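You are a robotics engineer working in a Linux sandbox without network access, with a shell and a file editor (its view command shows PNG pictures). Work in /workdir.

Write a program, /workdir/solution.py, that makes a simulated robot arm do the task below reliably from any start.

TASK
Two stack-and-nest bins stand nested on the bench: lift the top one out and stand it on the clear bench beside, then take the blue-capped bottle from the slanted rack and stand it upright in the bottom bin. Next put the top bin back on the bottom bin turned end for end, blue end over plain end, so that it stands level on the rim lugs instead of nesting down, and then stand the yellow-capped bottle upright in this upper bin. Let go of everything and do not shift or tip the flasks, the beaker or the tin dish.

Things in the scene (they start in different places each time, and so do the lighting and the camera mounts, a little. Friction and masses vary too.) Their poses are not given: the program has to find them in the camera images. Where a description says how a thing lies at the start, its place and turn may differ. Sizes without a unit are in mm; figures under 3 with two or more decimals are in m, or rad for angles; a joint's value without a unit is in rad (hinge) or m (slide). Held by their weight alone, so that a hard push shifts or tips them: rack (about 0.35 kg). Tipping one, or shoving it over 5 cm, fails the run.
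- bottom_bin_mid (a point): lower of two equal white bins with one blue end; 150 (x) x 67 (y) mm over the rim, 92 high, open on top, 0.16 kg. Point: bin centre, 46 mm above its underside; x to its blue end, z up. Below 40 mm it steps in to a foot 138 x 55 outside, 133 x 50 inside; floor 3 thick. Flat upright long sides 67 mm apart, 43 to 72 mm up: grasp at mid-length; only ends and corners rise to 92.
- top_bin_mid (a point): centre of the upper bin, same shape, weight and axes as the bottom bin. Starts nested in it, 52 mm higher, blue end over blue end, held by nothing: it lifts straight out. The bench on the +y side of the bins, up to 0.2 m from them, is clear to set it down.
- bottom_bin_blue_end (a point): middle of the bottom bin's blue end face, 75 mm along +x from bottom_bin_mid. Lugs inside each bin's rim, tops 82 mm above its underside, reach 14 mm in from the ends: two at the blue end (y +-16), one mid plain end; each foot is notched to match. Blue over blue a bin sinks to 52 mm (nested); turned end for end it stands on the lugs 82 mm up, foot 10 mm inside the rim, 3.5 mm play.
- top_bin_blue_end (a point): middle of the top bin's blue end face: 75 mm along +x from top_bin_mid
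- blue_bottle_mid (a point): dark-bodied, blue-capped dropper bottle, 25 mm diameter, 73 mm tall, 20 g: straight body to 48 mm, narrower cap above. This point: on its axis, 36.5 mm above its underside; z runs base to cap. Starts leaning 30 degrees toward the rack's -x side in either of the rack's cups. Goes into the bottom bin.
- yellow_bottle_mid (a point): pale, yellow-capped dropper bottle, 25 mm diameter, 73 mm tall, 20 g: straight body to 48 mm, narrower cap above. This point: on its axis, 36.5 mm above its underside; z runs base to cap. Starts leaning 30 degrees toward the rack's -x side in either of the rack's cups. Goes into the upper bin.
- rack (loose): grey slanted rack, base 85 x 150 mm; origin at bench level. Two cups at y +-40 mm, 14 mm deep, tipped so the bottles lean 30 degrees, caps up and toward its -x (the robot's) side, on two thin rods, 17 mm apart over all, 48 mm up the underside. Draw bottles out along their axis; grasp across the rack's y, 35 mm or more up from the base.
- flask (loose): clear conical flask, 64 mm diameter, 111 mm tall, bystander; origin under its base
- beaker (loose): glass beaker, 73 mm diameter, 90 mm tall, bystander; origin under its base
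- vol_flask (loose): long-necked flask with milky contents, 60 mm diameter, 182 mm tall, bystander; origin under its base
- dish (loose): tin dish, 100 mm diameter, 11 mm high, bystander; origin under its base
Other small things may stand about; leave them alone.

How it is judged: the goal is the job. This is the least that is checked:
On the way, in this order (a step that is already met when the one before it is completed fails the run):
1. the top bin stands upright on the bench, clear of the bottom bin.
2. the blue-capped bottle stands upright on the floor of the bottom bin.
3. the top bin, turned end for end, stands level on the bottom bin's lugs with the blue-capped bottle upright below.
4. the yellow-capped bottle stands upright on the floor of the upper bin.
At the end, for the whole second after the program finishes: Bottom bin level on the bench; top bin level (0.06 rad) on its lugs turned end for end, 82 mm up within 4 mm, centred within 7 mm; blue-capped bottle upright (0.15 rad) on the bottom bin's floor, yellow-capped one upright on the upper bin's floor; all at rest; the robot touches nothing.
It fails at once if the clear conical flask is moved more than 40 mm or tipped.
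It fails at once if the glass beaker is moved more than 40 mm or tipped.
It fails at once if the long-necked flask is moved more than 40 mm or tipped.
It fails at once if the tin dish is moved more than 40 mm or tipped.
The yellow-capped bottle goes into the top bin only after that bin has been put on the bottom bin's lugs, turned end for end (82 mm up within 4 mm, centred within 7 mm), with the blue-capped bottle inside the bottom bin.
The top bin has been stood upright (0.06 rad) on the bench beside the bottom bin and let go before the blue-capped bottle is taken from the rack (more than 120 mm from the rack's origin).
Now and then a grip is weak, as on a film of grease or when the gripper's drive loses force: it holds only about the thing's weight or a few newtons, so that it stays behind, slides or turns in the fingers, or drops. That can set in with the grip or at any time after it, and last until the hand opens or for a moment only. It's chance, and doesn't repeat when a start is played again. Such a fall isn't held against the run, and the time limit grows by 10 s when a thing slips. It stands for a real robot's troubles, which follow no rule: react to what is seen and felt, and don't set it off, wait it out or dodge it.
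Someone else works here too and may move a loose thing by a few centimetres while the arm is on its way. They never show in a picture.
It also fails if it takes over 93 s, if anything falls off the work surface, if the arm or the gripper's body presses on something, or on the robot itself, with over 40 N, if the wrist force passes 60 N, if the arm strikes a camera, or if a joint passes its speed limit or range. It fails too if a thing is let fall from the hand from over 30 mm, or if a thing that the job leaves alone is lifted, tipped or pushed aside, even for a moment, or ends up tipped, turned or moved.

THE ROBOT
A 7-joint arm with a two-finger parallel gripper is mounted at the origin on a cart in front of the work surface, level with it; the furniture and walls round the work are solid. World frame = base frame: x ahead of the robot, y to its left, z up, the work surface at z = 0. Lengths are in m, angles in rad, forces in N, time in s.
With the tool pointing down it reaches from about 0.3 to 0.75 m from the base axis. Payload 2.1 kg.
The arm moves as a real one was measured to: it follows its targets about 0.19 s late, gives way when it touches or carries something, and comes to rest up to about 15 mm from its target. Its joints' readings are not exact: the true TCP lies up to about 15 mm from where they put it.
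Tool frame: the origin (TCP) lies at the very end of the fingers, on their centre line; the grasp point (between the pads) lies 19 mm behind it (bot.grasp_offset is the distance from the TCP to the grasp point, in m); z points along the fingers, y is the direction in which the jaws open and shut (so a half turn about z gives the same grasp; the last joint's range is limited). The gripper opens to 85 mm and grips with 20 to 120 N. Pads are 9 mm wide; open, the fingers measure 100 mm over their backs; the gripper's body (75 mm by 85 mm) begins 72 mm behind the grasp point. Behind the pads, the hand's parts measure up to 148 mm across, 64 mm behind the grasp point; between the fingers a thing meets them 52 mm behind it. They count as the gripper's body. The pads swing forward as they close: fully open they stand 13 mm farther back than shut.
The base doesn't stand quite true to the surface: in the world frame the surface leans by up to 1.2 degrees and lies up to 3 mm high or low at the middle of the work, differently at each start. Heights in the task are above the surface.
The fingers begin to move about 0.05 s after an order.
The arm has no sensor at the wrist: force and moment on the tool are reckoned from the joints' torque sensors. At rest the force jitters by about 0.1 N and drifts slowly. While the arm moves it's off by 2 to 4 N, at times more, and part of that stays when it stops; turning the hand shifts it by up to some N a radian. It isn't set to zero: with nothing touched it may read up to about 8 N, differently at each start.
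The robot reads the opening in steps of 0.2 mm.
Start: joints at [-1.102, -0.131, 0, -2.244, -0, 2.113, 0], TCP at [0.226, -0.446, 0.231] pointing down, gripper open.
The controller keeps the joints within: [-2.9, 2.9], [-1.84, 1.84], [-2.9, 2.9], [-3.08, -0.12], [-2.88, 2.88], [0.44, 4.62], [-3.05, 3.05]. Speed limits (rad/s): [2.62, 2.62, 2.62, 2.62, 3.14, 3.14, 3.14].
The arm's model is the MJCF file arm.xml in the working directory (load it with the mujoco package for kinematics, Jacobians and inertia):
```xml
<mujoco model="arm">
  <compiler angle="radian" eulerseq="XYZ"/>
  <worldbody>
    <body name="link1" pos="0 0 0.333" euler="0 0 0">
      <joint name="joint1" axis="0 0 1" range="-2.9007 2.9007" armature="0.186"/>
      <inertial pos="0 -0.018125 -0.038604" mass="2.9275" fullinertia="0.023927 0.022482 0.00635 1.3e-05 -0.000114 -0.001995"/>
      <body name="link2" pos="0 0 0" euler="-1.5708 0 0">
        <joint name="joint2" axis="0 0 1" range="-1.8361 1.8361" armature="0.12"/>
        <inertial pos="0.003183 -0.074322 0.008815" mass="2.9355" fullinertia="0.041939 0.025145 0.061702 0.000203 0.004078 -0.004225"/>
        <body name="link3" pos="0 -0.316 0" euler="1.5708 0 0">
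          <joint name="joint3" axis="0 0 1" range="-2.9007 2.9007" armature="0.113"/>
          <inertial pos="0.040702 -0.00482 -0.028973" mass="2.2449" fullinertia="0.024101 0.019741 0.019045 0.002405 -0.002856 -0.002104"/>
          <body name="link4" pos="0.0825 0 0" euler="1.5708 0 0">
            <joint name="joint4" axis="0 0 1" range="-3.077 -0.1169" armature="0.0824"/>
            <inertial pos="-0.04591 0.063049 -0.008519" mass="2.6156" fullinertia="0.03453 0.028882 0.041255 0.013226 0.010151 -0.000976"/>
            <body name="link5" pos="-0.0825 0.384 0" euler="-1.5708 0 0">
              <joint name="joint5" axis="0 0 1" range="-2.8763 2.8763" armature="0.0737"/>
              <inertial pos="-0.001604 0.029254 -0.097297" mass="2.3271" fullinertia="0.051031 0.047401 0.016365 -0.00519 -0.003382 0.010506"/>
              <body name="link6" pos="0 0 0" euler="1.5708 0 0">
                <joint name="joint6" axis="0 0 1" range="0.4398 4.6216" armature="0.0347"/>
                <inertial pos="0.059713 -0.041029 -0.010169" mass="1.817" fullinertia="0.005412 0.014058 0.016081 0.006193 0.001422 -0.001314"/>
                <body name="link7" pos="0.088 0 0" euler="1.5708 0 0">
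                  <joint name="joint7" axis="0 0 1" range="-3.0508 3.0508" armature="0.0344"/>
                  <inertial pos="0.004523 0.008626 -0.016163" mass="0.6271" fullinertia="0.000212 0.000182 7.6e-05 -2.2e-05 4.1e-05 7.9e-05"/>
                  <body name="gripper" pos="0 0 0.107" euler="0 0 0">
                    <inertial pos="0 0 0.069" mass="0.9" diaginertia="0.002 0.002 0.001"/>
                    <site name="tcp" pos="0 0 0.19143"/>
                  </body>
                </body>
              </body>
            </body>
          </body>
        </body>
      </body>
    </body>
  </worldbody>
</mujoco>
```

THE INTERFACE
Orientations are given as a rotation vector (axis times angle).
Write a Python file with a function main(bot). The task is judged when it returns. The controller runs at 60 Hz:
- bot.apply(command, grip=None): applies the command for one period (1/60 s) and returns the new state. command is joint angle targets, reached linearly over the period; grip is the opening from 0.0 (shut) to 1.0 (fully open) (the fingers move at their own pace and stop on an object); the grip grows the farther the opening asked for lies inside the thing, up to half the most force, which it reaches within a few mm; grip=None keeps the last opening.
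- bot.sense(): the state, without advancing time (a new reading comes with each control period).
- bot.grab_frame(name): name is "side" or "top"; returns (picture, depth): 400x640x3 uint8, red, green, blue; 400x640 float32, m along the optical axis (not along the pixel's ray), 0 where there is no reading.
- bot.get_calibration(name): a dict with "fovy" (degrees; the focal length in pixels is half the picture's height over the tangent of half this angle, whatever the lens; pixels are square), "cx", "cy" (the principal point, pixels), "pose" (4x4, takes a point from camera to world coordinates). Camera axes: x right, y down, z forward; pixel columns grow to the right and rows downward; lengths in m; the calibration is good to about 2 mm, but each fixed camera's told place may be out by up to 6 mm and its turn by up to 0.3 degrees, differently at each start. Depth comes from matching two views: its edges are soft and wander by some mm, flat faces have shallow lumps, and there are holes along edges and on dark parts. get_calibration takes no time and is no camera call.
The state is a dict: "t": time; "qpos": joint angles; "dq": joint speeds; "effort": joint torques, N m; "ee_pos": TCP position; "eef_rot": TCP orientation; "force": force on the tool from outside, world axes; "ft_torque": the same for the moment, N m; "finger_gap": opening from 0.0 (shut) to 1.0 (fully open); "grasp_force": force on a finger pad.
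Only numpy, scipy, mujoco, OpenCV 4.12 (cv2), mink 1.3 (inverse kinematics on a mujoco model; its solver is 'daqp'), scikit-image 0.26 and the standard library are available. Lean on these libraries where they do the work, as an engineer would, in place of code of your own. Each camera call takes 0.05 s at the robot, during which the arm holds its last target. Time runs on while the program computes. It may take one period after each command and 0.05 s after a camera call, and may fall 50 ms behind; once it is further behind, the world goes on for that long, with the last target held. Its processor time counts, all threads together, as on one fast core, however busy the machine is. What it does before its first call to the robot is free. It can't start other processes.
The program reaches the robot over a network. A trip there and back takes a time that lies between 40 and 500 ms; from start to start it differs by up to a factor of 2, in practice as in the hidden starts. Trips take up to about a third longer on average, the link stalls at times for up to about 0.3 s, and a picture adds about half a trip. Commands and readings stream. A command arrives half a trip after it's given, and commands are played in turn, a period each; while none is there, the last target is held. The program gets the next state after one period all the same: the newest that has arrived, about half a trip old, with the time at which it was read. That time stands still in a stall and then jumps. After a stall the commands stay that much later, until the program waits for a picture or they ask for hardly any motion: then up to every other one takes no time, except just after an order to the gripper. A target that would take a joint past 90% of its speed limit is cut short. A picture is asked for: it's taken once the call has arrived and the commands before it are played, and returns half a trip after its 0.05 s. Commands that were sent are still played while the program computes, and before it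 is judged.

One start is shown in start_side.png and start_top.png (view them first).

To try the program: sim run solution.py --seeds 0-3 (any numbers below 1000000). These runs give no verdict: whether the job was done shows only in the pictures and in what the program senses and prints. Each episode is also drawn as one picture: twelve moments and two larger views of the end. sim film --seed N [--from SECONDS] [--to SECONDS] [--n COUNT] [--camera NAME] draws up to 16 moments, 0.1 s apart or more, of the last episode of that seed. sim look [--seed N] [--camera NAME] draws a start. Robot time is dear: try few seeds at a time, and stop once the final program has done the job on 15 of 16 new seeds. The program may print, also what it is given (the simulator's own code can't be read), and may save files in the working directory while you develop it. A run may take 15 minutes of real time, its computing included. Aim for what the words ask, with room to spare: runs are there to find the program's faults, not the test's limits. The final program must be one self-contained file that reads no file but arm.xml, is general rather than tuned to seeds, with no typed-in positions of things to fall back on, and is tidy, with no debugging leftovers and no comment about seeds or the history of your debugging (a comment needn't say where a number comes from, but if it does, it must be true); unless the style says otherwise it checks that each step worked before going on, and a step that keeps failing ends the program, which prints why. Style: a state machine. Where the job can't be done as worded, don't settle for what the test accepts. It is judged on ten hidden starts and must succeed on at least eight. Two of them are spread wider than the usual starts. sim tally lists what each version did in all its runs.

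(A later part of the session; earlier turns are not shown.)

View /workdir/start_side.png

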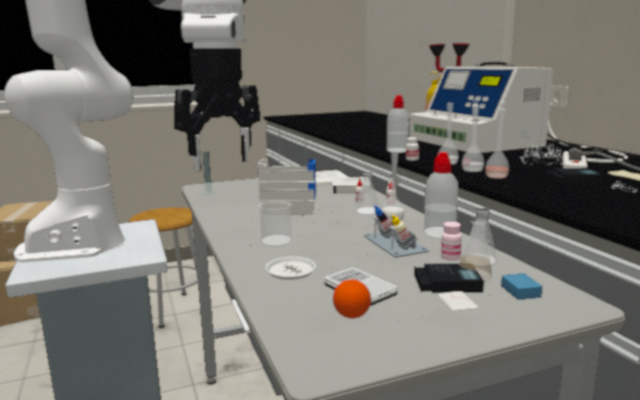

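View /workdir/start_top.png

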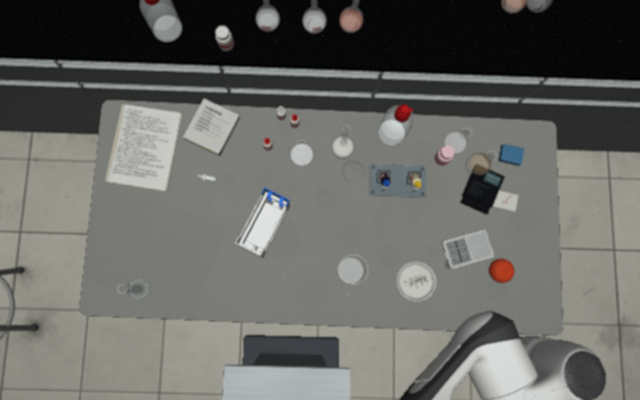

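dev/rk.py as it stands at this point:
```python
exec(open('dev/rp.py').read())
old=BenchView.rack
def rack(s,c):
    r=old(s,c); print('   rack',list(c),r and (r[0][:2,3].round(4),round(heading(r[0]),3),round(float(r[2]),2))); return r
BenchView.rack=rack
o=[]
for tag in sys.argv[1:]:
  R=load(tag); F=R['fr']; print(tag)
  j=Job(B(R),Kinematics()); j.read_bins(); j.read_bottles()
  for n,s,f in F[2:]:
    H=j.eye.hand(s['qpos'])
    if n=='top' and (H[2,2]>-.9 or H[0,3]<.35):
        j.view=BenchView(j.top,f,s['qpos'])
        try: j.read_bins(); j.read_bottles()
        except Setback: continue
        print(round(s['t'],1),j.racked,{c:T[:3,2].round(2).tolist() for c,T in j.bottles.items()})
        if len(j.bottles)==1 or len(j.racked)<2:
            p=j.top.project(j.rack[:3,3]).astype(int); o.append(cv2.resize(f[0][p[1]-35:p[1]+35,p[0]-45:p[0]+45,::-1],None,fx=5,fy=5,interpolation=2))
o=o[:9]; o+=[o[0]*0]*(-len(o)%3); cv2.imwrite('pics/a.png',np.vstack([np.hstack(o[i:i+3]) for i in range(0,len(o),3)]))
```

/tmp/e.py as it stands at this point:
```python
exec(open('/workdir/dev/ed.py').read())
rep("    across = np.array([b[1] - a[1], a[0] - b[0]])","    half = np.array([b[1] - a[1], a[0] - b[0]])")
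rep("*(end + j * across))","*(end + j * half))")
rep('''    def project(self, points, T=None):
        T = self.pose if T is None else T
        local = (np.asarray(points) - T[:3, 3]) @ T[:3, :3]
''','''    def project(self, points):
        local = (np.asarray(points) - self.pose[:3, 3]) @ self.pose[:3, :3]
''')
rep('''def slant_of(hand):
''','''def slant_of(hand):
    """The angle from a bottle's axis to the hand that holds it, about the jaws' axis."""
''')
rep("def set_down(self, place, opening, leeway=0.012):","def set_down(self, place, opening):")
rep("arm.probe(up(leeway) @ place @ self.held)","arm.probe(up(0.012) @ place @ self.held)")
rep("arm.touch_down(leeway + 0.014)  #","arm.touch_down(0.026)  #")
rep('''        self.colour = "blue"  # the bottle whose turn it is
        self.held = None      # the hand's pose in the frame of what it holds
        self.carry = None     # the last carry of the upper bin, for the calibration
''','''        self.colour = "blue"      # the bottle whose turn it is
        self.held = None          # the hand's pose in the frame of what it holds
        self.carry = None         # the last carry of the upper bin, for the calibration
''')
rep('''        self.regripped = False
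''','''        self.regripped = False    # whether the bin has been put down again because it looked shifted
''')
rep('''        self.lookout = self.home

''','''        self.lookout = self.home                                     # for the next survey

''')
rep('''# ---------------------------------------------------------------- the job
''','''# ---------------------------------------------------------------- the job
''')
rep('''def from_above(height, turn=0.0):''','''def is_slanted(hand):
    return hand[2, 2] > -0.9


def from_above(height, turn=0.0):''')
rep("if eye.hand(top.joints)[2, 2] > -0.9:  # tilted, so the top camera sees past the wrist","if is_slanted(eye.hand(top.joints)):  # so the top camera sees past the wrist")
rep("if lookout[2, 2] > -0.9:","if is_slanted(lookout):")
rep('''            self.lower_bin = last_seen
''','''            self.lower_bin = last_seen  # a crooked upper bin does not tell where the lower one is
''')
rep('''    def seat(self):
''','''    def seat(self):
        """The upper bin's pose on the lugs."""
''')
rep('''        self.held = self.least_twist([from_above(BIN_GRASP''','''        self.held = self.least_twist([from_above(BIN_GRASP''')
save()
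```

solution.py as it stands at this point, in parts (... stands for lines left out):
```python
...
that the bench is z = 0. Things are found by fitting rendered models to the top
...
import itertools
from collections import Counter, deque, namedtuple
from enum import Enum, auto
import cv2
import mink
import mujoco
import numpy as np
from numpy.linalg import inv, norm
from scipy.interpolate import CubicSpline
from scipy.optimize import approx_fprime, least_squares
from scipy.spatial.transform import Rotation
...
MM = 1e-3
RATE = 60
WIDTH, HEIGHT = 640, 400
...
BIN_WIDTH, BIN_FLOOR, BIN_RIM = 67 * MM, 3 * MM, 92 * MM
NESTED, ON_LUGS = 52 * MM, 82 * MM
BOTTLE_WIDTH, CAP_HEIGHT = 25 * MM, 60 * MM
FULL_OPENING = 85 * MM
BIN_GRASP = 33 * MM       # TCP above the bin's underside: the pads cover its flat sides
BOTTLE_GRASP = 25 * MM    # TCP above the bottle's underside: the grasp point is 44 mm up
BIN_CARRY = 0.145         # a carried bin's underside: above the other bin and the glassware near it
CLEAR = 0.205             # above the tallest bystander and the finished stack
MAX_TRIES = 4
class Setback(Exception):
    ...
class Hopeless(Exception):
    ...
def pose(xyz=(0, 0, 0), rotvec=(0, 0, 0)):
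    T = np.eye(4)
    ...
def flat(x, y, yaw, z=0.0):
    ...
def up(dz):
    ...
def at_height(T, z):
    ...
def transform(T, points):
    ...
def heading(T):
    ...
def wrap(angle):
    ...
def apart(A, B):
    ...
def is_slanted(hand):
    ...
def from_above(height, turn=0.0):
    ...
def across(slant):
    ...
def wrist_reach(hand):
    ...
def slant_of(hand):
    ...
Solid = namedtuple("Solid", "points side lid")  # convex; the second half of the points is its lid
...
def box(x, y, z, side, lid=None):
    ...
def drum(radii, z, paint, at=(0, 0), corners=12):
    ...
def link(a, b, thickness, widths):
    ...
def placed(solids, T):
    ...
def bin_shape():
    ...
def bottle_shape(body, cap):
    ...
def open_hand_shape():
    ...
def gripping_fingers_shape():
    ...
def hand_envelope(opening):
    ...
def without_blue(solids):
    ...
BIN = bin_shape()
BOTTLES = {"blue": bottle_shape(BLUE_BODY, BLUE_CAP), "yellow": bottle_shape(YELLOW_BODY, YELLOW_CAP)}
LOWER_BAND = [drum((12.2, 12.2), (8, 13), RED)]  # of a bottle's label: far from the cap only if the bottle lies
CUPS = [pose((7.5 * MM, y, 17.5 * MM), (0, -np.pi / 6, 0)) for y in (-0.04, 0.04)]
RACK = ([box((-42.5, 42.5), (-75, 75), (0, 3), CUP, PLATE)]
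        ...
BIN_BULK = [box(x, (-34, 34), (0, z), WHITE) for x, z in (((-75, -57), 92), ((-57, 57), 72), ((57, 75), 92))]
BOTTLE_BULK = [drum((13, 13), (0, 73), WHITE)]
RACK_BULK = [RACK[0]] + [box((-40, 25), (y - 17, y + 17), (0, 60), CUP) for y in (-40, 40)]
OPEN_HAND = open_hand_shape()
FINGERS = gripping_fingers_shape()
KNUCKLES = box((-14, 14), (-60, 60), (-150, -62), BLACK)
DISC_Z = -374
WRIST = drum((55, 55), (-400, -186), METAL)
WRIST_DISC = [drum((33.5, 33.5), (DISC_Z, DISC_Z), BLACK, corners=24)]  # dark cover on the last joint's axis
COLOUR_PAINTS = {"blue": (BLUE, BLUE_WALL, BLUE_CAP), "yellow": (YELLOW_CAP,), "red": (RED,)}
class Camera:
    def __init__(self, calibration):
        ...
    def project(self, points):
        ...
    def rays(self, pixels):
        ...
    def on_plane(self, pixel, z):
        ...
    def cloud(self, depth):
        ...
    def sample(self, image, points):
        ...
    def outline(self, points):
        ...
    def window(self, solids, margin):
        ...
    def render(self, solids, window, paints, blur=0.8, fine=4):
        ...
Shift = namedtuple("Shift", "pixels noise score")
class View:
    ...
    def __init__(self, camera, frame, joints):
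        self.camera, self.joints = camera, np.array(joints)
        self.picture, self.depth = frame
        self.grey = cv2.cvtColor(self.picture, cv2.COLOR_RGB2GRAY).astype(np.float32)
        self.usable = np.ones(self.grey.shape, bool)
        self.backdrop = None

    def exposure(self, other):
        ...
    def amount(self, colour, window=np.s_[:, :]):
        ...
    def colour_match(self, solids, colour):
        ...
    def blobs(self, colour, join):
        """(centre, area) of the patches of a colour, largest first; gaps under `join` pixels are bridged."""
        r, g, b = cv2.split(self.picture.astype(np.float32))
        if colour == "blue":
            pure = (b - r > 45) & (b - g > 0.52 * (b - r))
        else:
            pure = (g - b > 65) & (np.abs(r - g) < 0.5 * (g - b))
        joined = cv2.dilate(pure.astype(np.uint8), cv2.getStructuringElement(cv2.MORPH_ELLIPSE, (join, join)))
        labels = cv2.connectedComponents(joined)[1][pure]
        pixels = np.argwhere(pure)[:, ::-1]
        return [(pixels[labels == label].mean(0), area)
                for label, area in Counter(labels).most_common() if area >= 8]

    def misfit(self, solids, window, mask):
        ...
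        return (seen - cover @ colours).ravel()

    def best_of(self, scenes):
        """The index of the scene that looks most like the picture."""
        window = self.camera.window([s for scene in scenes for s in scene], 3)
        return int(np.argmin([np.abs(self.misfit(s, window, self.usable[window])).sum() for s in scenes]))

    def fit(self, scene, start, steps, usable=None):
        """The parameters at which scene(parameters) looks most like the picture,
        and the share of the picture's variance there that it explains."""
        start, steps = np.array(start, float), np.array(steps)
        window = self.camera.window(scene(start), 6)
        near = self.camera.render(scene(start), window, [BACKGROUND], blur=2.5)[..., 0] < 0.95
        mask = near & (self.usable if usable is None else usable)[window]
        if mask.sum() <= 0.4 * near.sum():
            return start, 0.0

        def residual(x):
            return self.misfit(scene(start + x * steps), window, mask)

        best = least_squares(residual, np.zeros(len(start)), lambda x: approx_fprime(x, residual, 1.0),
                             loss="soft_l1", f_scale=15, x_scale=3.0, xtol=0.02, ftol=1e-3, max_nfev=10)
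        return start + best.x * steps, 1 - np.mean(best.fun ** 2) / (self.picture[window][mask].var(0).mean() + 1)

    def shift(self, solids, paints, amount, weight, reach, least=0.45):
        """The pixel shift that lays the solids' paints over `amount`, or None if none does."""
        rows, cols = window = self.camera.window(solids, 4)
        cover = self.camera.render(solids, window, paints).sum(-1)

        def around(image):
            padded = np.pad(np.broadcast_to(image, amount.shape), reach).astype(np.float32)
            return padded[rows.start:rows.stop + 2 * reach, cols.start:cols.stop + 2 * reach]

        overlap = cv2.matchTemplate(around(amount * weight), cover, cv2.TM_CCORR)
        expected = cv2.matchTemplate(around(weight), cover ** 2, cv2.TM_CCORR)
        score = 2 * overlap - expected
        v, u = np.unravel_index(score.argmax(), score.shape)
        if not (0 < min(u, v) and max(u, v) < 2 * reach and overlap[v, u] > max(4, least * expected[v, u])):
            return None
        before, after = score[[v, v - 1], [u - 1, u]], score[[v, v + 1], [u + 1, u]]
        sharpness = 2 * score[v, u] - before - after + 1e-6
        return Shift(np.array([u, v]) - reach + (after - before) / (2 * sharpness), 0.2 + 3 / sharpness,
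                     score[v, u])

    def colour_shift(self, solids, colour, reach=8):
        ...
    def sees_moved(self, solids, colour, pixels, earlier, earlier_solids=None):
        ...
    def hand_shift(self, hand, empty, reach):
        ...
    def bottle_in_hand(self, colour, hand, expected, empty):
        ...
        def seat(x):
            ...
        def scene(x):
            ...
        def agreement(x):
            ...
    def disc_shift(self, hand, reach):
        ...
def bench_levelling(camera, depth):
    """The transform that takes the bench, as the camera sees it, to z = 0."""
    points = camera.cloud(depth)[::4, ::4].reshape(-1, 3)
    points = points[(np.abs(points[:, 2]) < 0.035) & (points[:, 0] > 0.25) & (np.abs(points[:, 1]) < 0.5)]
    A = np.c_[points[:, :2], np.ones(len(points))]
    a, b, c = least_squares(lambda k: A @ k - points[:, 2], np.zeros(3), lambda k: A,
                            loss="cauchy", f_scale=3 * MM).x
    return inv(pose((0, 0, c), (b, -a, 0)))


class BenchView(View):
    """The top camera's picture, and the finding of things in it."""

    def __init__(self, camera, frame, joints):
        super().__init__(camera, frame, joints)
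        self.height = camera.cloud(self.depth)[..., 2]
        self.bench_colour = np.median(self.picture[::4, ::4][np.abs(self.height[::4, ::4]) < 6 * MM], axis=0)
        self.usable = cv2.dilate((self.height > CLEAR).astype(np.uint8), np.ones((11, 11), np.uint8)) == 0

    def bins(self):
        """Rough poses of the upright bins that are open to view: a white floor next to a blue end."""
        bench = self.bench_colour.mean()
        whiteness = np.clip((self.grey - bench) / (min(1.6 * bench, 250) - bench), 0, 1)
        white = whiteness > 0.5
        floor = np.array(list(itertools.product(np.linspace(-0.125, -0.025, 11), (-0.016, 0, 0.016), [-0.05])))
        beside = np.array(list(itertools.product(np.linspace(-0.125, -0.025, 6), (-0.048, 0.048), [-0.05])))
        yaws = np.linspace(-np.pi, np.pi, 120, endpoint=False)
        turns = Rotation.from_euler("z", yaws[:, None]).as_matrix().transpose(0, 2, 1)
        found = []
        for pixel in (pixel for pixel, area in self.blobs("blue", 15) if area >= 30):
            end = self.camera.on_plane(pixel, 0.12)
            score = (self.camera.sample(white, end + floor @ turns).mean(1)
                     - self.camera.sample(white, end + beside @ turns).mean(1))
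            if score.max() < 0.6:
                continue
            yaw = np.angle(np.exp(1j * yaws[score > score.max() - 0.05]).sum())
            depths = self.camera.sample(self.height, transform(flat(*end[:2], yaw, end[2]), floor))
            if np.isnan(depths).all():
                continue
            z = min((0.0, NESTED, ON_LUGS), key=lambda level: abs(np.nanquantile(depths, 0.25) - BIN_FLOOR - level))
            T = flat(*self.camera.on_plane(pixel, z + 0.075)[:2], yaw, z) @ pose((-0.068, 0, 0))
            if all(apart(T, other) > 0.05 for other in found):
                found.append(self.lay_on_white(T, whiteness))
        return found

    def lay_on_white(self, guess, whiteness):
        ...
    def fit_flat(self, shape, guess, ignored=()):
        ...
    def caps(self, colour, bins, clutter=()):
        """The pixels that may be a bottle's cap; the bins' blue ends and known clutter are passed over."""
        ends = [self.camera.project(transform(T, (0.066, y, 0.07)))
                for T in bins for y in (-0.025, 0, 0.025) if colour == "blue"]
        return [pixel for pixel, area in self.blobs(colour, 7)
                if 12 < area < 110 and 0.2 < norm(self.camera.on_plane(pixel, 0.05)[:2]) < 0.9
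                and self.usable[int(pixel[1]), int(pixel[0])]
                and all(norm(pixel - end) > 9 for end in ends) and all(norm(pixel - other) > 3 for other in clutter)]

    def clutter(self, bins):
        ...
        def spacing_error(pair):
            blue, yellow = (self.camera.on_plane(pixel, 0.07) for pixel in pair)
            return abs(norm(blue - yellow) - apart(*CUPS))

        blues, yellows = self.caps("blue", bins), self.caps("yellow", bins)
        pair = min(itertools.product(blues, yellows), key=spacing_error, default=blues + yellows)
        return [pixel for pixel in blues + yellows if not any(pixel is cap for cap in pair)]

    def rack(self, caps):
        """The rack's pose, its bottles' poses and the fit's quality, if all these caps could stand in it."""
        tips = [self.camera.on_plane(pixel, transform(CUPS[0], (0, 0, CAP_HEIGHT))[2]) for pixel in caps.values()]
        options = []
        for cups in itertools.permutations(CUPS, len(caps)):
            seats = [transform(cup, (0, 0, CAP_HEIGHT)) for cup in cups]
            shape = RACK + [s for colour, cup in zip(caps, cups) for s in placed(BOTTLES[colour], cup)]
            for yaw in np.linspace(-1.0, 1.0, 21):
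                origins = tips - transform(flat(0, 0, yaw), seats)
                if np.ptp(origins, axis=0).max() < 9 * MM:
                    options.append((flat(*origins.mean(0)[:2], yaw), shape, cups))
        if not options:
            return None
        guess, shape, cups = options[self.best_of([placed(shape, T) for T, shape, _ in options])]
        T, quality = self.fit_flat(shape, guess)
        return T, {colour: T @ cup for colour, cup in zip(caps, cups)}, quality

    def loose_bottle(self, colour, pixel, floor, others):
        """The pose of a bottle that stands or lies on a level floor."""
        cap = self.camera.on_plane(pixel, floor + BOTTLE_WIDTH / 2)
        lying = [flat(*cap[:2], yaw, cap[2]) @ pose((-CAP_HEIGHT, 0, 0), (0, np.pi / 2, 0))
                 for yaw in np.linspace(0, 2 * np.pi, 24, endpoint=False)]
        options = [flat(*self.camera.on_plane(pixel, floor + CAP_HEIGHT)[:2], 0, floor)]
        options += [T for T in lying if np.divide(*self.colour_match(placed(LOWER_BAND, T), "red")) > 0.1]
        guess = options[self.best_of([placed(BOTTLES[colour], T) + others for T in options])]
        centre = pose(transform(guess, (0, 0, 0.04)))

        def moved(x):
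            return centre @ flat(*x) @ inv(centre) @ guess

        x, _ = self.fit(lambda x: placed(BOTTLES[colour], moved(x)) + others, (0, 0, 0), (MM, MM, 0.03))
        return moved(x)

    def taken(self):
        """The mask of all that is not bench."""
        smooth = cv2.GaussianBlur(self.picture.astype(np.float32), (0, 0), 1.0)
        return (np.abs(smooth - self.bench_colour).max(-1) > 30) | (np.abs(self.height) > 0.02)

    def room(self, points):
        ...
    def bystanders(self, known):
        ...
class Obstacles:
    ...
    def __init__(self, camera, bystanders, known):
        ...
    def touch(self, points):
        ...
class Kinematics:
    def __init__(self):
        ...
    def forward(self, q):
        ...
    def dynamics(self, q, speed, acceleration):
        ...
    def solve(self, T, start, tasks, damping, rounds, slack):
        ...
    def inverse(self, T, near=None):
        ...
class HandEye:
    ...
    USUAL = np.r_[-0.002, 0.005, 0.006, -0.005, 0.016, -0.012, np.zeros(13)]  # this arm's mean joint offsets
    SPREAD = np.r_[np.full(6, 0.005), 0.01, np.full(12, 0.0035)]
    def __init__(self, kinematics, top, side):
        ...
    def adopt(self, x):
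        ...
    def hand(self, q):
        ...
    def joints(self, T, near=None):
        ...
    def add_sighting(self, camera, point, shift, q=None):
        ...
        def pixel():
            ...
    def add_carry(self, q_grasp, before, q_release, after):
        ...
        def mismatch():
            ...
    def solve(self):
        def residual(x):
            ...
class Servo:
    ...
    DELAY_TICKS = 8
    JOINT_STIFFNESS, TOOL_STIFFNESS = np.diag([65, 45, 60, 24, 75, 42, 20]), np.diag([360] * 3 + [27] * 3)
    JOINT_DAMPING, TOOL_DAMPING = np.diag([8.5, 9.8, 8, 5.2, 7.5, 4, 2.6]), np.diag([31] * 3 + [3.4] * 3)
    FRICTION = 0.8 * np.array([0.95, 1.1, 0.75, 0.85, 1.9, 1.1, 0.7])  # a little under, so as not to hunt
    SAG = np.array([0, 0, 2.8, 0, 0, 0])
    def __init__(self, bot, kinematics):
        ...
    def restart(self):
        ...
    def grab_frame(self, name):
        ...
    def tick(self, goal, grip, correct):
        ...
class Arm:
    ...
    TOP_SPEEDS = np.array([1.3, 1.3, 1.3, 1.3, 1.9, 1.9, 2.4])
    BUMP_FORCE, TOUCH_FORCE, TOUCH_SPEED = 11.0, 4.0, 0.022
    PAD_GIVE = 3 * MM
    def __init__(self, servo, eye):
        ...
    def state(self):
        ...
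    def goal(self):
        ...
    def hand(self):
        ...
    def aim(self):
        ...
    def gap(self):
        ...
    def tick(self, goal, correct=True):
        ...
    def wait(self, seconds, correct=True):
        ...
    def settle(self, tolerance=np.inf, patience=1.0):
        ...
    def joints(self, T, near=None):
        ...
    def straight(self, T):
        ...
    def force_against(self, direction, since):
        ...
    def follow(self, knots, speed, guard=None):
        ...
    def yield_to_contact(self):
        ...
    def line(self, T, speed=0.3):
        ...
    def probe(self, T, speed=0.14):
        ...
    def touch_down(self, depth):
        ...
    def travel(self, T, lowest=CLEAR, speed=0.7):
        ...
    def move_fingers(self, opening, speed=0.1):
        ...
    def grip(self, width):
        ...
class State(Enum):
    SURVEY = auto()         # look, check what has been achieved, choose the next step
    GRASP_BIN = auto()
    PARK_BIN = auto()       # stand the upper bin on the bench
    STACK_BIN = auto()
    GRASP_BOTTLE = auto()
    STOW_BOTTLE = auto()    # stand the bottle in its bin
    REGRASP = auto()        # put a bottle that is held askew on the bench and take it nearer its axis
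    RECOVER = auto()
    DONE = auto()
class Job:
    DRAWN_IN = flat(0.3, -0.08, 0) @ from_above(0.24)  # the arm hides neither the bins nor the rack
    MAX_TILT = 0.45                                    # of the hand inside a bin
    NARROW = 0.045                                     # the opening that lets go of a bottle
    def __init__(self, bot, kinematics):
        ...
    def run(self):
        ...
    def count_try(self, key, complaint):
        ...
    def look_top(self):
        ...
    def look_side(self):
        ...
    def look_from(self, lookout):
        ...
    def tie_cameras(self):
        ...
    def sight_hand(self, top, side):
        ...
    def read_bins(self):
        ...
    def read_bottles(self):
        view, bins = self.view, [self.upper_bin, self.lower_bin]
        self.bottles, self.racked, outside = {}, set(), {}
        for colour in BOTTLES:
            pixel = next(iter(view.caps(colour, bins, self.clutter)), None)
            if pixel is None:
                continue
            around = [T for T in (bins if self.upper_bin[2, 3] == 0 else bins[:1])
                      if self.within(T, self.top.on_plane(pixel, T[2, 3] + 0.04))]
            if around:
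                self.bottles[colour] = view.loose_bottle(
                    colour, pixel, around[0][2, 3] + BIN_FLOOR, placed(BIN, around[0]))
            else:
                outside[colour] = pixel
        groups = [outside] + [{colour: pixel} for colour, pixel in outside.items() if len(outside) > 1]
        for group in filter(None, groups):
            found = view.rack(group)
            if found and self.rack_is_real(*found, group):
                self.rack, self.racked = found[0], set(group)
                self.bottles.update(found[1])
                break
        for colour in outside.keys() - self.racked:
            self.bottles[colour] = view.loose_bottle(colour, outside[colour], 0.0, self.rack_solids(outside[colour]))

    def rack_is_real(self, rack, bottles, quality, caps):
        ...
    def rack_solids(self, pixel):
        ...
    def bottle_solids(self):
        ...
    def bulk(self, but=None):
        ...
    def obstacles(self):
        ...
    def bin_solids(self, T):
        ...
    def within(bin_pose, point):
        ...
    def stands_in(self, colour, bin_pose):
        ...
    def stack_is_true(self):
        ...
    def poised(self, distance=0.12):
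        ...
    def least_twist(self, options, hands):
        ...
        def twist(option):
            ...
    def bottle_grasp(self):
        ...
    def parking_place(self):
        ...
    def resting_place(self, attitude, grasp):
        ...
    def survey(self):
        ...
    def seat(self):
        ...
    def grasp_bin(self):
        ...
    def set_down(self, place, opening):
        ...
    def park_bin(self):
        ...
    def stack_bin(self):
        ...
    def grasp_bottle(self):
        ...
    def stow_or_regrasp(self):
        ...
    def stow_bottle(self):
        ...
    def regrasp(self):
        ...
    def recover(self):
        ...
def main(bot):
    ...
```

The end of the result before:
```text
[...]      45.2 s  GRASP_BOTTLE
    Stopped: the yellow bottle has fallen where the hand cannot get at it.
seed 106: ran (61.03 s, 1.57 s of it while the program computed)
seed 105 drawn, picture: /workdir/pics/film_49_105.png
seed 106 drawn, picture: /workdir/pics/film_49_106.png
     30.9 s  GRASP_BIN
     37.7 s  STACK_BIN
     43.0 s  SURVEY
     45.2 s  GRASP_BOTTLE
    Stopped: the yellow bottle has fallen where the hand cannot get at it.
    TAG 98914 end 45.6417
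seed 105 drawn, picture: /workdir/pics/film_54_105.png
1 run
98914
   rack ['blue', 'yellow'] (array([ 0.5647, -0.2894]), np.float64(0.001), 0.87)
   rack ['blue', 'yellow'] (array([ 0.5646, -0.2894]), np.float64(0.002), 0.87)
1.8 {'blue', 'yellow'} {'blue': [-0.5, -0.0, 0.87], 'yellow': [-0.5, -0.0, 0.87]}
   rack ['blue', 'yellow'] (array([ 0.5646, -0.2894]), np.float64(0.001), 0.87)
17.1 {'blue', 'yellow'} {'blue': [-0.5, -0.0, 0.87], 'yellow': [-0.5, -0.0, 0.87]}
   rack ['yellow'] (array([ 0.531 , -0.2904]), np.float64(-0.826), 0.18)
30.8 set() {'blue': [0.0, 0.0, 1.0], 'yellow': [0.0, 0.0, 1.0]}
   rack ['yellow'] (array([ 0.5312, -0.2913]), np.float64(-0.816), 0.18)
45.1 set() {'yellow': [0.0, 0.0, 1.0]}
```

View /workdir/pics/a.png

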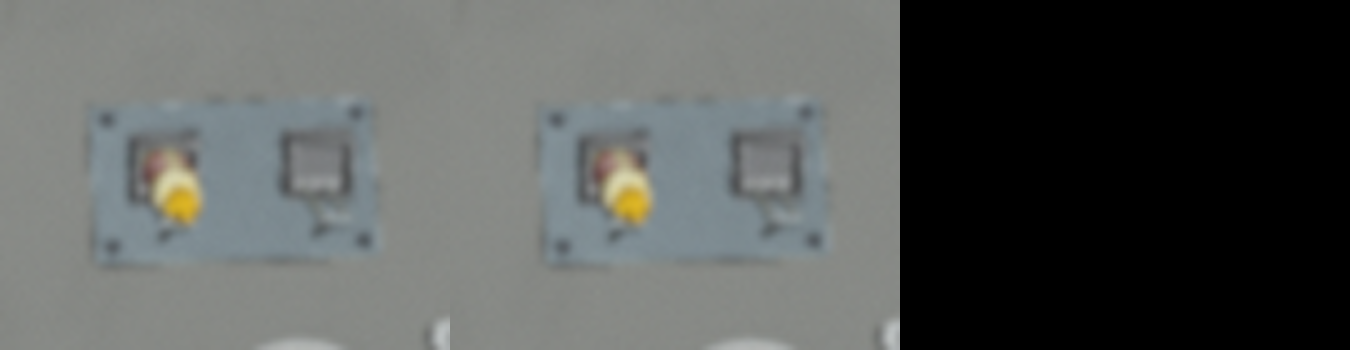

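```bash
cd /workdir && cat > /tmp/e.py <<'EOF'
exec(open('/workdir/dev/ed.py').read())
between('    def fit(self, scene','    def shift(self','''    def surroundings(self, solids):
        """A window round the solids, and the mask of the pixels in it that are on or close to them."""
        window = self.camera.window(solids, 6)
        return window, self.camera.render(solids, window, [BACKGROUND], blur=2.5)[..., 0] < 0.95

    def explained(self, misfit, window, mask):
        """The share of the picture's variance under the mask that a rendering with this misfit explains."""
        return 1 - np.mean(misfit ** 2) / (self.picture[window][mask].var(0).mean() + 1)

    def likeness(self, solids):
        window, near = self.surroundings(solids)
        mask = near & self.usable[window]
        return self.explained(self.misfit(solids, window, mask), window, mask) if mask.any() else 0.0

    def fit(self, scene, start, steps, usable=None):
        """The parameters at which scene(parameters) looks most like the picture, and the likeness there."""
        start, steps = np.array(start, float), np.array(steps)
        window, near = self.surroundings(scene(start))
        mask = near & (self.usable if usable is None else usable)[window]
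        if mask.sum() <= 0.4 * near.sum():
            return start, 0.0

        def residual(x):
            return self.misfit(scene(start + x * steps), window, mask)

        best = least_squares(residual, np.zeros(len(start)), lambda x: approx_fprime(x, residual, 1.0),
                             loss="soft_l1", f_scale=15, x_scale=3.0, xtol=0.02, ftol=1e-3, max_nfev=10)
        return start + best.x * steps, self.explained(best.fun, window, mask)

''')
between('    def rack(self, caps)','    def loose_bottle','''    def rack(self, caps, last_seen):
        """The rack's pose, its bottles' poses and the fit's quality, if all these caps could stand in it."""
        tips = [self.camera.on_plane(pixel, transform(CUPS[0], (0, 0, CAP_HEIGHT))[2]) for pixel in caps.values()]
        fits = []
        for cups in itertools.permutations(CUPS, len(caps)):
            seats = [transform(cup, (0, 0, CAP_HEIGHT)) for cup in cups]
            shape = RACK + [s for colour, cup in zip(caps, cups) for s in placed(BOTTLES[colour], cup)]
            guesses = [flat(*(tips - transform(flat(0, 0, yaw), seats)).mean(0)[:2], yaw)
                       for yaw in np.linspace(-1.0, 1.0, 21)] + ([] if last_seen is None else [last_seen])
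            guesses = [T for T in guesses if np.abs(transform(T, seats) - tips).max() < 5 * MM]
            if guesses:
                T, quality = self.fit_flat(shape, max(guesses, key=lambda T: self.likeness(placed(shape, T))))
                fits.append((T, {colour: T @ cup for colour, cup in zip(caps, cups)}, quality))
        return max(fits, key=lambda fit: fit[2], default=None)

''')
rep("view.rack(group)","view.rack(group, self.rack)")
save()
EOF
python /tmp/e.py; cat > dev/rk.py <<'EOF'
exec(open('dev/rp.py').read())
import time
old=BenchView.rack; log=[]
def rack(s,c,last):
    t=time.time(); r=old(s,c,last); t=time.time()-t; r2=old(s,c,None)
    log.append('%s %s %.2fs'%(''.join(k[0] for k in c),r and '%.3f %.3f %5.2f q%.2f | blind d%.0f q%.2f'%(*r[0][:2,3],heading(r[0]),r[2],apart(r[0],r2[0])*1e3,r2[2]),t)); return r
BenchView.rack=rack
for tag in sys.argv[1:]:
  R=load(tag); F=R['fr']; print(tag)
  j=Job(B(R),Kinematics()); j.read_bins(); j.read_bottles(); seen=set()
  for n,s,f in F[:1]+F[2:]:
    H=j.eye.hand(s['qpos'])
    if n=='top' and (H[2,2]>-.9 or H[0,3]<.35):
        j.view=BenchView(j.top,f,s['qpos']); log.clear()
        try: j.read_bins(); j.read_bottles()
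        except Setback: continue
        key=(tuple(sorted(j.racked)),len(log))
        if log and key not in seen: print('  ',round(s['t'],1),sorted(j.racked),log)
        seen.add(key)
EOF
python dev/rk.py $(ls data/run_* | sed 's/.*run_//; s/.pkl//')
```

```text
12095
   0.1 ['blue', 'yellow'] ['by 0.574 -0.268  0.08 q0.87 | blind d0 q0.87 0.05s']
   50.6 ['yellow'] ['y 0.575 -0.270  0.07 q0.80 | blind d0 q0.80 0.24s']
15636
   0.1 ['blue', 'yellow'] ['by 0.554 -0.238  0.20 q0.89 | blind d0 q0.89 0.05s']
   31.8 ['yellow'] ['y 0.554 -0.239  0.20 q0.78 | blind d0 q0.78 0.18s']
15759
   0.1 ['blue', 'yellow'] ['by 0.626 -0.186  0.10 q0.89 | blind d0 q0.89 0.04s']
   38.0 ['yellow'] ['y 0.625 -0.187  0.09 q0.81 | blind d0 q0.81 0.15s']
20397
   0.1 ['blue', 'yellow'] ['by 0.575 -0.276 -0.07 q0.89 | blind d0 q0.89 0.04s']
   58.1 ['yellow'] ['y 0.575 -0.277 -0.08 q0.78 | blind d0 q0.78 0.18s']
35901
   0.1 ['blue', 'yellow'] ['by 0.550 -0.210 -0.12 q0.90 | blind d0 q0.90 0.04s']
   30.8 ['yellow'] ['y 0.550 -0.210 -0.11 q0.76 | blind d0 q0.76 0.20s']
   41.9 ['yellow'] ['by None 0.00s', 'b 0.596 0.128  1.10 q0.18 | blind d0 q0.18 0.29s', 'y 0.550 -0.210 -0.11 q0.76 | blind d0 q0.76 0.15s']
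41280
   0.1 ['blue', 'yellow'] ['by 0.548 -0.221 -0.27 q0.90 | blind d0 q0.90 0.04s']
   31.6 ['yellow'] ['y 0.547 -0.221 -0.28 q0.81 | blind d0 q0.81 0.17s']
51499
   0.1 ['blue', 'yellow'] ['by 0.575 -0.283 -0.16 q0.88 | blind d0 q0.88 0.05s']
   25.5 ['yellow'] ['by None 0.00s', 'b 0.462 -0.123 -0.30 q0.49 | blind d0 q0.49 0.19s', 'y 0.574 -0.285 -0.15 q0.86 | blind d0 q0.87 0.19s']
57945
   0.1 ['blue', 'yellow'] ['by 0.637 -0.182  0.27 q0.91 | blind d0 q0.91 0.05s']
   37.5 ['yellow'] ['y 0.637 -0.183  0.27 q0.82 | blind d0 q0.82 0.18s']
61586
   0.1 ['blue', 'yellow'] ['by 0.597 -0.236 -0.02 q0.86 | blind d0 q0.86 0.04s']
   25.4 ['yellow'] ['by None 0.00s', 'b 0.472 0.062 -0.22 q0.57 | blind d0 q0.57 0.22s', 'y 0.596 -0.237 -0.02 q0.71 | blind d0 q0.71 0.18s']
   59.6 ['yellow'] ['y 0.596 -0.237 -0.02 q0.71 | blind d0 q0.71 0.14s']
64136
   0.1 ['blue', 'yellow'] ['by 0.648 -0.181  0.05 q0.90 | blind d0 q0.90 0.04s']
   30.0 ['yellow'] ['y 0.648 -0.182  0.05 q0.78 | blind d0 q0.78 0.16s']
67586
   0.1 ['blue', 'yellow'] ['by 0.578 -0.205 -0.07 q0.91 | blind d0 q0.91 0.04s']
   31.7 ['yellow'] ['y 0.577 -0.206 -0.06 q0.79 | blind d0 q0.80 0.17s']
90337
   0.1 ['blue', 'yellow'] ['by 0.629 -0.229 -0.24 q0.93 | blind d0 q0.93 0.04s']
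   37.3 ['yellow'] ['y 0.629 -0.229 -0.24 q0.90 | blind d0 q0.89 0.19s']
93548
   0.1 ['blue', 'yellow'] ['by 0.531 -0.275 -0.27 q0.88 | blind d0 q0.88 0.06s']
   30.3 ['yellow'] ['y 0.530 -0.278 -0.27 q0.81 | blind d0 q0.81 0.17s']
96453
   0.1 ['blue', 'yellow'] ['by 0.531 -0.265 -0.36 q0.92 | blind d0 q0.92 0.04s']
   30.9 ['yellow'] ['y 0.531 -0.265 -0.36 q0.86 | blind d0 q0.86 0.19s']
98914
   0.1 ['blue', 'yellow'] ['by 0.565 -0.289  0.00 q0.87 | blind d0 q0.87 0.05s']
   30.8 ['yellow'] ['y 0.564 -0.292 -0.01 q0.75 | blind d0 q0.75 0.17s']
```

```bash
cd /workdir && cat > /tmp/e.py <<'EOF'
exec(open('/workdir/dev/ed.py').read())
rep('''        groups = [outside] + [{colour: pixel} for colour, pixel in outside.items() if len(outside) > 1]
        for group in filter(None, groups):
''','''        groups = [outside] if outside else []
        if len(outside) > 1:  # one may have been dropped, most likely the one whose turn it is
            groups += [{colour: outside[colour]} for colour in sorted(outside, key=lambda c: c == self.colour)]
        for group in groups:
''')
save()
EOF
python /tmp/e.py; cat > dev/st.py <<'EOF'
exec(open('dev/rp.py').read())
from multiprocessing import Pool
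V={'ref':lambda p:p,'dark':lambda p:p*.68,'bright':lambda p:p*1.25,'warm':lambda p:p*(1.1,1,.84),'cool':lambda p:p*(.88,1,1.13),'haze':lambda p:p*.72+42,'blur':lambda p:cv2.GaussianBlur(p,(0,0),.8),'dkwarm':lambda p:p*(.85,.78,.66)+12}
def one(tag):
  R0=load(tag); res={}
  for name,fn in V.items():
    R=dict(R0); R['fr']=[(n,s,(np.clip(fn(f[0].astype(np.float32)),0,255).astype(np.uint8),f[1])) for n,s,f in R0['fr']]; out=[]
    j=Job(B(R),Kinematics())
    for i,(n,s,f) in enumerate(R['fr']):
      H=j.eye.hand(s['qpos'])
      if n=='top' and (H[2,2]>-.9 or H[0,3]<.35):
        j.view=BenchView(j.top,f,s['qpos'])
        try:
            j.read_bins()
            if i==0: j.clutter=j.view.clutter([j.upper_bin,j.lower_bin])
            j.read_bottles(); out.append((s['t'],{'u':j.upper_bin,'l':j.lower_bin,**j.bottles}))
        except Setback: out.append((s['t'],{}))
    res[name]=out
  msg=[]
  for name in list(V)[1:]:
    for (t,a),(_,b) in zip(res['ref'],res[name]):
      if a.keys()!=b.keys(): msg.append('%s@%.0f missing %s'%(name,t,set(a)^set(b))); continue
      for k in a:
        d=norm(a[k][:3,3]-b[k][:3,3])*1e3; e=np.abs(a[k][:3,0 if k in 'ul' else 2]-b[k][:3,0 if k in 'ul' else 2]).max()
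        if d>2.5 or e>.04: msg.append('%s@%.0f %s %.1fmm %.2f'%(name,t,k,d,e))
  return tag,msg
with Pool(4) as p:
  for tag,m in p.imap(one,sys.argv[1:]): print(tag,len(m),m[:9])
EOF
python dev/st.py 12095 15636 15759 20397 41280 57945 64136 67586 93548 96453 98914
```

```text
12095 8 ["dark@82 missing {'yellow'}", "warm@0 missing {'blue'}", "warm@9 missing {'blue'}", "warm@51 missing {'u', 'l', 'blue', 'yellow'}", "dkwarm@0 missing {'blue'}", "dkwarm@9 missing {'blue'}", "dkwarm@33 missing {'blue'}", "dkwarm@51 missing {'u', 'l', 'blue', 'yellow'}"]
15636 23 ["dark@0 missing {'yellow'}", "dark@2 missing {'yellow'}", "dark@17 missing {'yellow'}", "dark@32 missing {'yellow'}", "dark@46 missing {'yellow'}", "dark@48 missing {'yellow'}", "dark@51 missing {'yellow'}", "dark@54 missing {'yellow'}", "dark@56 missing {'yellow'}"]
15759 1 ["cool@74 missing {'blue'}"]
20397 6 ["cool@0 missing {'blue'}", "cool@10 missing {'blue'}", "cool@40 missing {'blue'}", 'cool@58 blue 317.7mm 0.50', "cool@80 missing {'blue'}", "cool@96 missing {'blue'}"]
41280 3 ["cool@0 missing {'blue'}", "cool@2 missing {'blue'}", "cool@17 missing {'blue'}"]
57945 13 ["dark@0 missing {'yellow'}", "dark@2 missing {'yellow'}", "dark@7 missing {'yellow'}", "dark@22 missing {'yellow'}", "dark@28 missing {'yellow'}", "dark@38 missing {'yellow'}", "dark@46 missing {'yellow'}", "dark@60 missing {'yellow'}", "dark@72 missing {'yellow'}"]
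64136 9 ["warm@16 missing {'u', 'l', 'blue', 'yellow'}", "warm@44 missing {'u', 'l', 'yellow'}", "warm@58 missing {'u', 'l', 'yellow'}", "cool@44 missing {'blue'}", "cool@58 missing {'blue'}", "dkwarm@16 missing {'u', 'l', 'blue', 'yellow'}", "dkwarm@30 missing {'u', 'l', 'blue', 'yellow'}", "dkwarm@44 missing {'u', 'l', 'yellow'}", "dkwarm@58 missing {'u', 'l', 'yellow'}"]
67586 13 ["dark@0 missing {'yellow'}", "dark@17 missing {'yellow'}", "dark@32 missing {'yellow'}", "dark@45 missing {'yellow'}", "dark@59 missing {'yellow'}", "warm@17 missing {'u', 'l', 'blue', 'yellow'}", "warm@32 missing {'u', 'l', 'blue', 'yellow'}", "warm@59 missing {'yellow'}", "haze@59 missing {'yellow'}"]
93548 4 ["dark@57 missing {'yellow'}", "cool@0 missing {'blue'}", "cool@2 missing {'blue'}", "cool@16 missing {'blue'}"]
96453 2 ["dark@59 missing {'yellow'}", "dkwarm@16 missing {'u', 'l', 'blue', 'yellow'}"]
98914 2 ["warm@45 missing {'u', 'l', 'yellow'}", "dkwarm@45 missing {'u', 'l', 'yellow'}"]
```

```bash
cd /workdir && cat > /tmp/e.py <<'EOF'
exec(open('/workdir/dev/ed.py').read())
between('''    """The top camera's picture, and the finding of things in it."""''','        self.usable = cv2.dilate((self.height','''    """The top camera's picture, balanced so that the bench is a set grey, and the finding of things in it."""

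    BENCH_GREY = 130

    def __init__(self, camera, frame, joints):
        picture, depth = frame
        self.height = camera.cloud(depth)[..., 2]
        bench = np.median(picture[::4, ::4][np.abs(self.height[::4, ::4]) < 6 * MM], axis=0)
        super().__init__(camera, (cv2.transform(picture, np.diag(self.BENCH_GREY / bench)), depth), joints)
''')
rep('''        bench = self.bench_colour.mean()
        whiteness = np.clip((self.grey - bench) / (min(1.6 * bench, 250) - bench), 0, 1)
''','''        whiteness = np.clip((self.grey / self.BENCH_GREY - 1) / 0.6, 0, 1)
''')
rep("smooth - self.bench_colour","smooth - self.BENCH_GREY")
rep("if 12 < area < 110 and","if area < 110 and")
rep('''        self.picture, self.depth = frame
''','''        self.picture = frame[0]
''')
save()
EOF
python /tmp/e.py; grep -n "\.depth\|bench_colour" solution.py; python dev/st.py 12095 15636 15759 20397 41280 57945 64136 67586 93548 96453 98914; python - <<'EOF'
exec(open('dev/rp.py').read())
for tag in '12095 15636 15759 20397 41280 57945 64136 67586 93548 96453 98914 61586 35901'.split():
  R=load(tag); j=Job(B(R),Kinematics()); T=[x for x in R['fr'] if x[0]=='top']; o=[]
  for n,s,f in (T[0],T[3],T[4],T[-1]):
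    v=BenchView(j.top,f,s['qpos']); o.append(([a for p,a in v.blobs('blue',15)],[a for p,a in v.blobs('yellow',7)]))
  print(tag,o)
EOF
```

```text
12095 1 ["haze@82 missing {'yellow'}"]
15636 0 []
15759 0 []
20397 0 []
41280 0 []
57945 1 ["haze@72 missing {'yellow'}"]
64136 0 []
67586 6 ["haze@0 missing {'yellow'}", "haze@2 missing {'yellow'}", "haze@17 missing {'yellow'}", "haze@32 missing {'yellow'}", "haze@45 missing {'yellow'}", "haze@59 missing {'yellow'}"]
93548 0 []
96453 0 []
98914 0 []
12095 [([205, 48], [28]), ([152, 139, 49], [26]), ([152, 141, 39, 13], [24]), ([134, 12, 12], [25])]
15636 [([177, 42], [27]), ([131, 114, 42], [28]), ([133, 114, 35], [28]), ([126, 16], [28])]
15759 [([188, 49], [29]), ([186, 49], [29]), ([49], [29]), ([142, 14], [31])]
20397 [([174, 46], [25]), ([128, 118, 47], [25]), ([130, 118, 36], [25]), ([114], [27])]
41280 [([187, 46], [30]), ([137, 130, 46], [31]), ([138, 131, 38], [31]), ([129, 11], [30])]
57945 [([180, 43], [25]), ([181, 44], [25]), ([43], [25]), ([129, 10], [27])]
64136 [([180, 48], [29]), ([146, 134, 48], [29]), ([146, 134, 40], [28]), ([138, 11], [35])]
67586 [([150, 40], [21]), ([115, 91, 40], [21]), ([118, 91, 31], [22]), ([108], [20])]
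93548 [([197, 53], [31]), ([150, 144, 53], [32]), ([147, 140, 36], [32]), ([133], [28])]
96453 [([155, 47], [23]), ([116, 107, 46], [23]), ([117, 108, 34], [25]), ([100, 10], [25])]
98914 [([214, 48], [31]), ([158, 146, 48], [32]), ([161, 146, 39], [34]), ([153, 14], [33])]
61586 [([200, 53], [31]), ([163, 158, 52], [32]), ([164, 159, 51], [31]), ([156, 21], [29])]
35901 [([173, 39], [28]), ([126, 108, 40], [29]), ([127, 109, 30], [28]), ([109], [27])]
```

```bash
cd /workdir && sed -i 's/pure = (g - b > 65)/pure = (g - b > 57)/' solution.py && python dev/st.py 12095 15636 15759 20397 41280 57945 64136 67586 93548 96453 98914 && python dev/rk.py 12095 61586 93548 51499 98914 | cut -c1-150
```

```text
12095 0 []
15636 0 []
15759 0 []
20397 0 []
41280 0 []
57945 0 []
64136 0 []
67586 1 ["haze@59 missing {'yellow'}"]
93548 0 []
96453 0 []
98914 0 []
12095
   0.1 ['blue', 'yellow'] ['by 0.574 -0.268  0.08 q0.87 | blind d0 q0.87 0.04s']
   50.6 ['yellow'] ['y 0.575 -0.270  0.07 q0.80 | blind d0 q0.80 0.23s']
61586
   0.1 ['blue', 'yellow'] ['by 0.597 -0.236 -0.02 q0.86 | blind d0 q0.86 0.04s']
   25.4 ['yellow'] ['by None 0.00s', 'y 0.596 -0.237 -0.03 q0.71 | blind d0 q0.71 0.17s']
   59.6 ['yellow'] ['y 0.596 -0.237 -0.03 q0.71 | blind d0 q0.71 0.14s']
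93548
   0.1 ['blue', 'yellow'] ['by 0.531 -0.275 -0.27 q0.88 | blind d0 q0.88 0.05s']
   30.3 ['yellow'] ['y 0.529 -0.278 -0.27 q0.81 | blind d0 q0.81 0.19s']
51499
   0.1 ['blue', 'yellow'] ['by 0.575 -0.283 -0.16 q0.88 | blind d0 q0.88 0.04s']
   25.5 ['yellow'] ['by None 0.00s', 'y 0.574 -0.285 -0.16 q0.87 | blind d0 q0.87 0.20s']
98914
   0.1 ['blue', 'yellow'] ['by 0.565 -0.289  0.00 q0.87 | blind d0 q0.87 0.04s']
   30.8 ['yellow'] ['y 0.564 -0.291 -0.01 q0.75 | blind d0 q0.75 0.18s']
```

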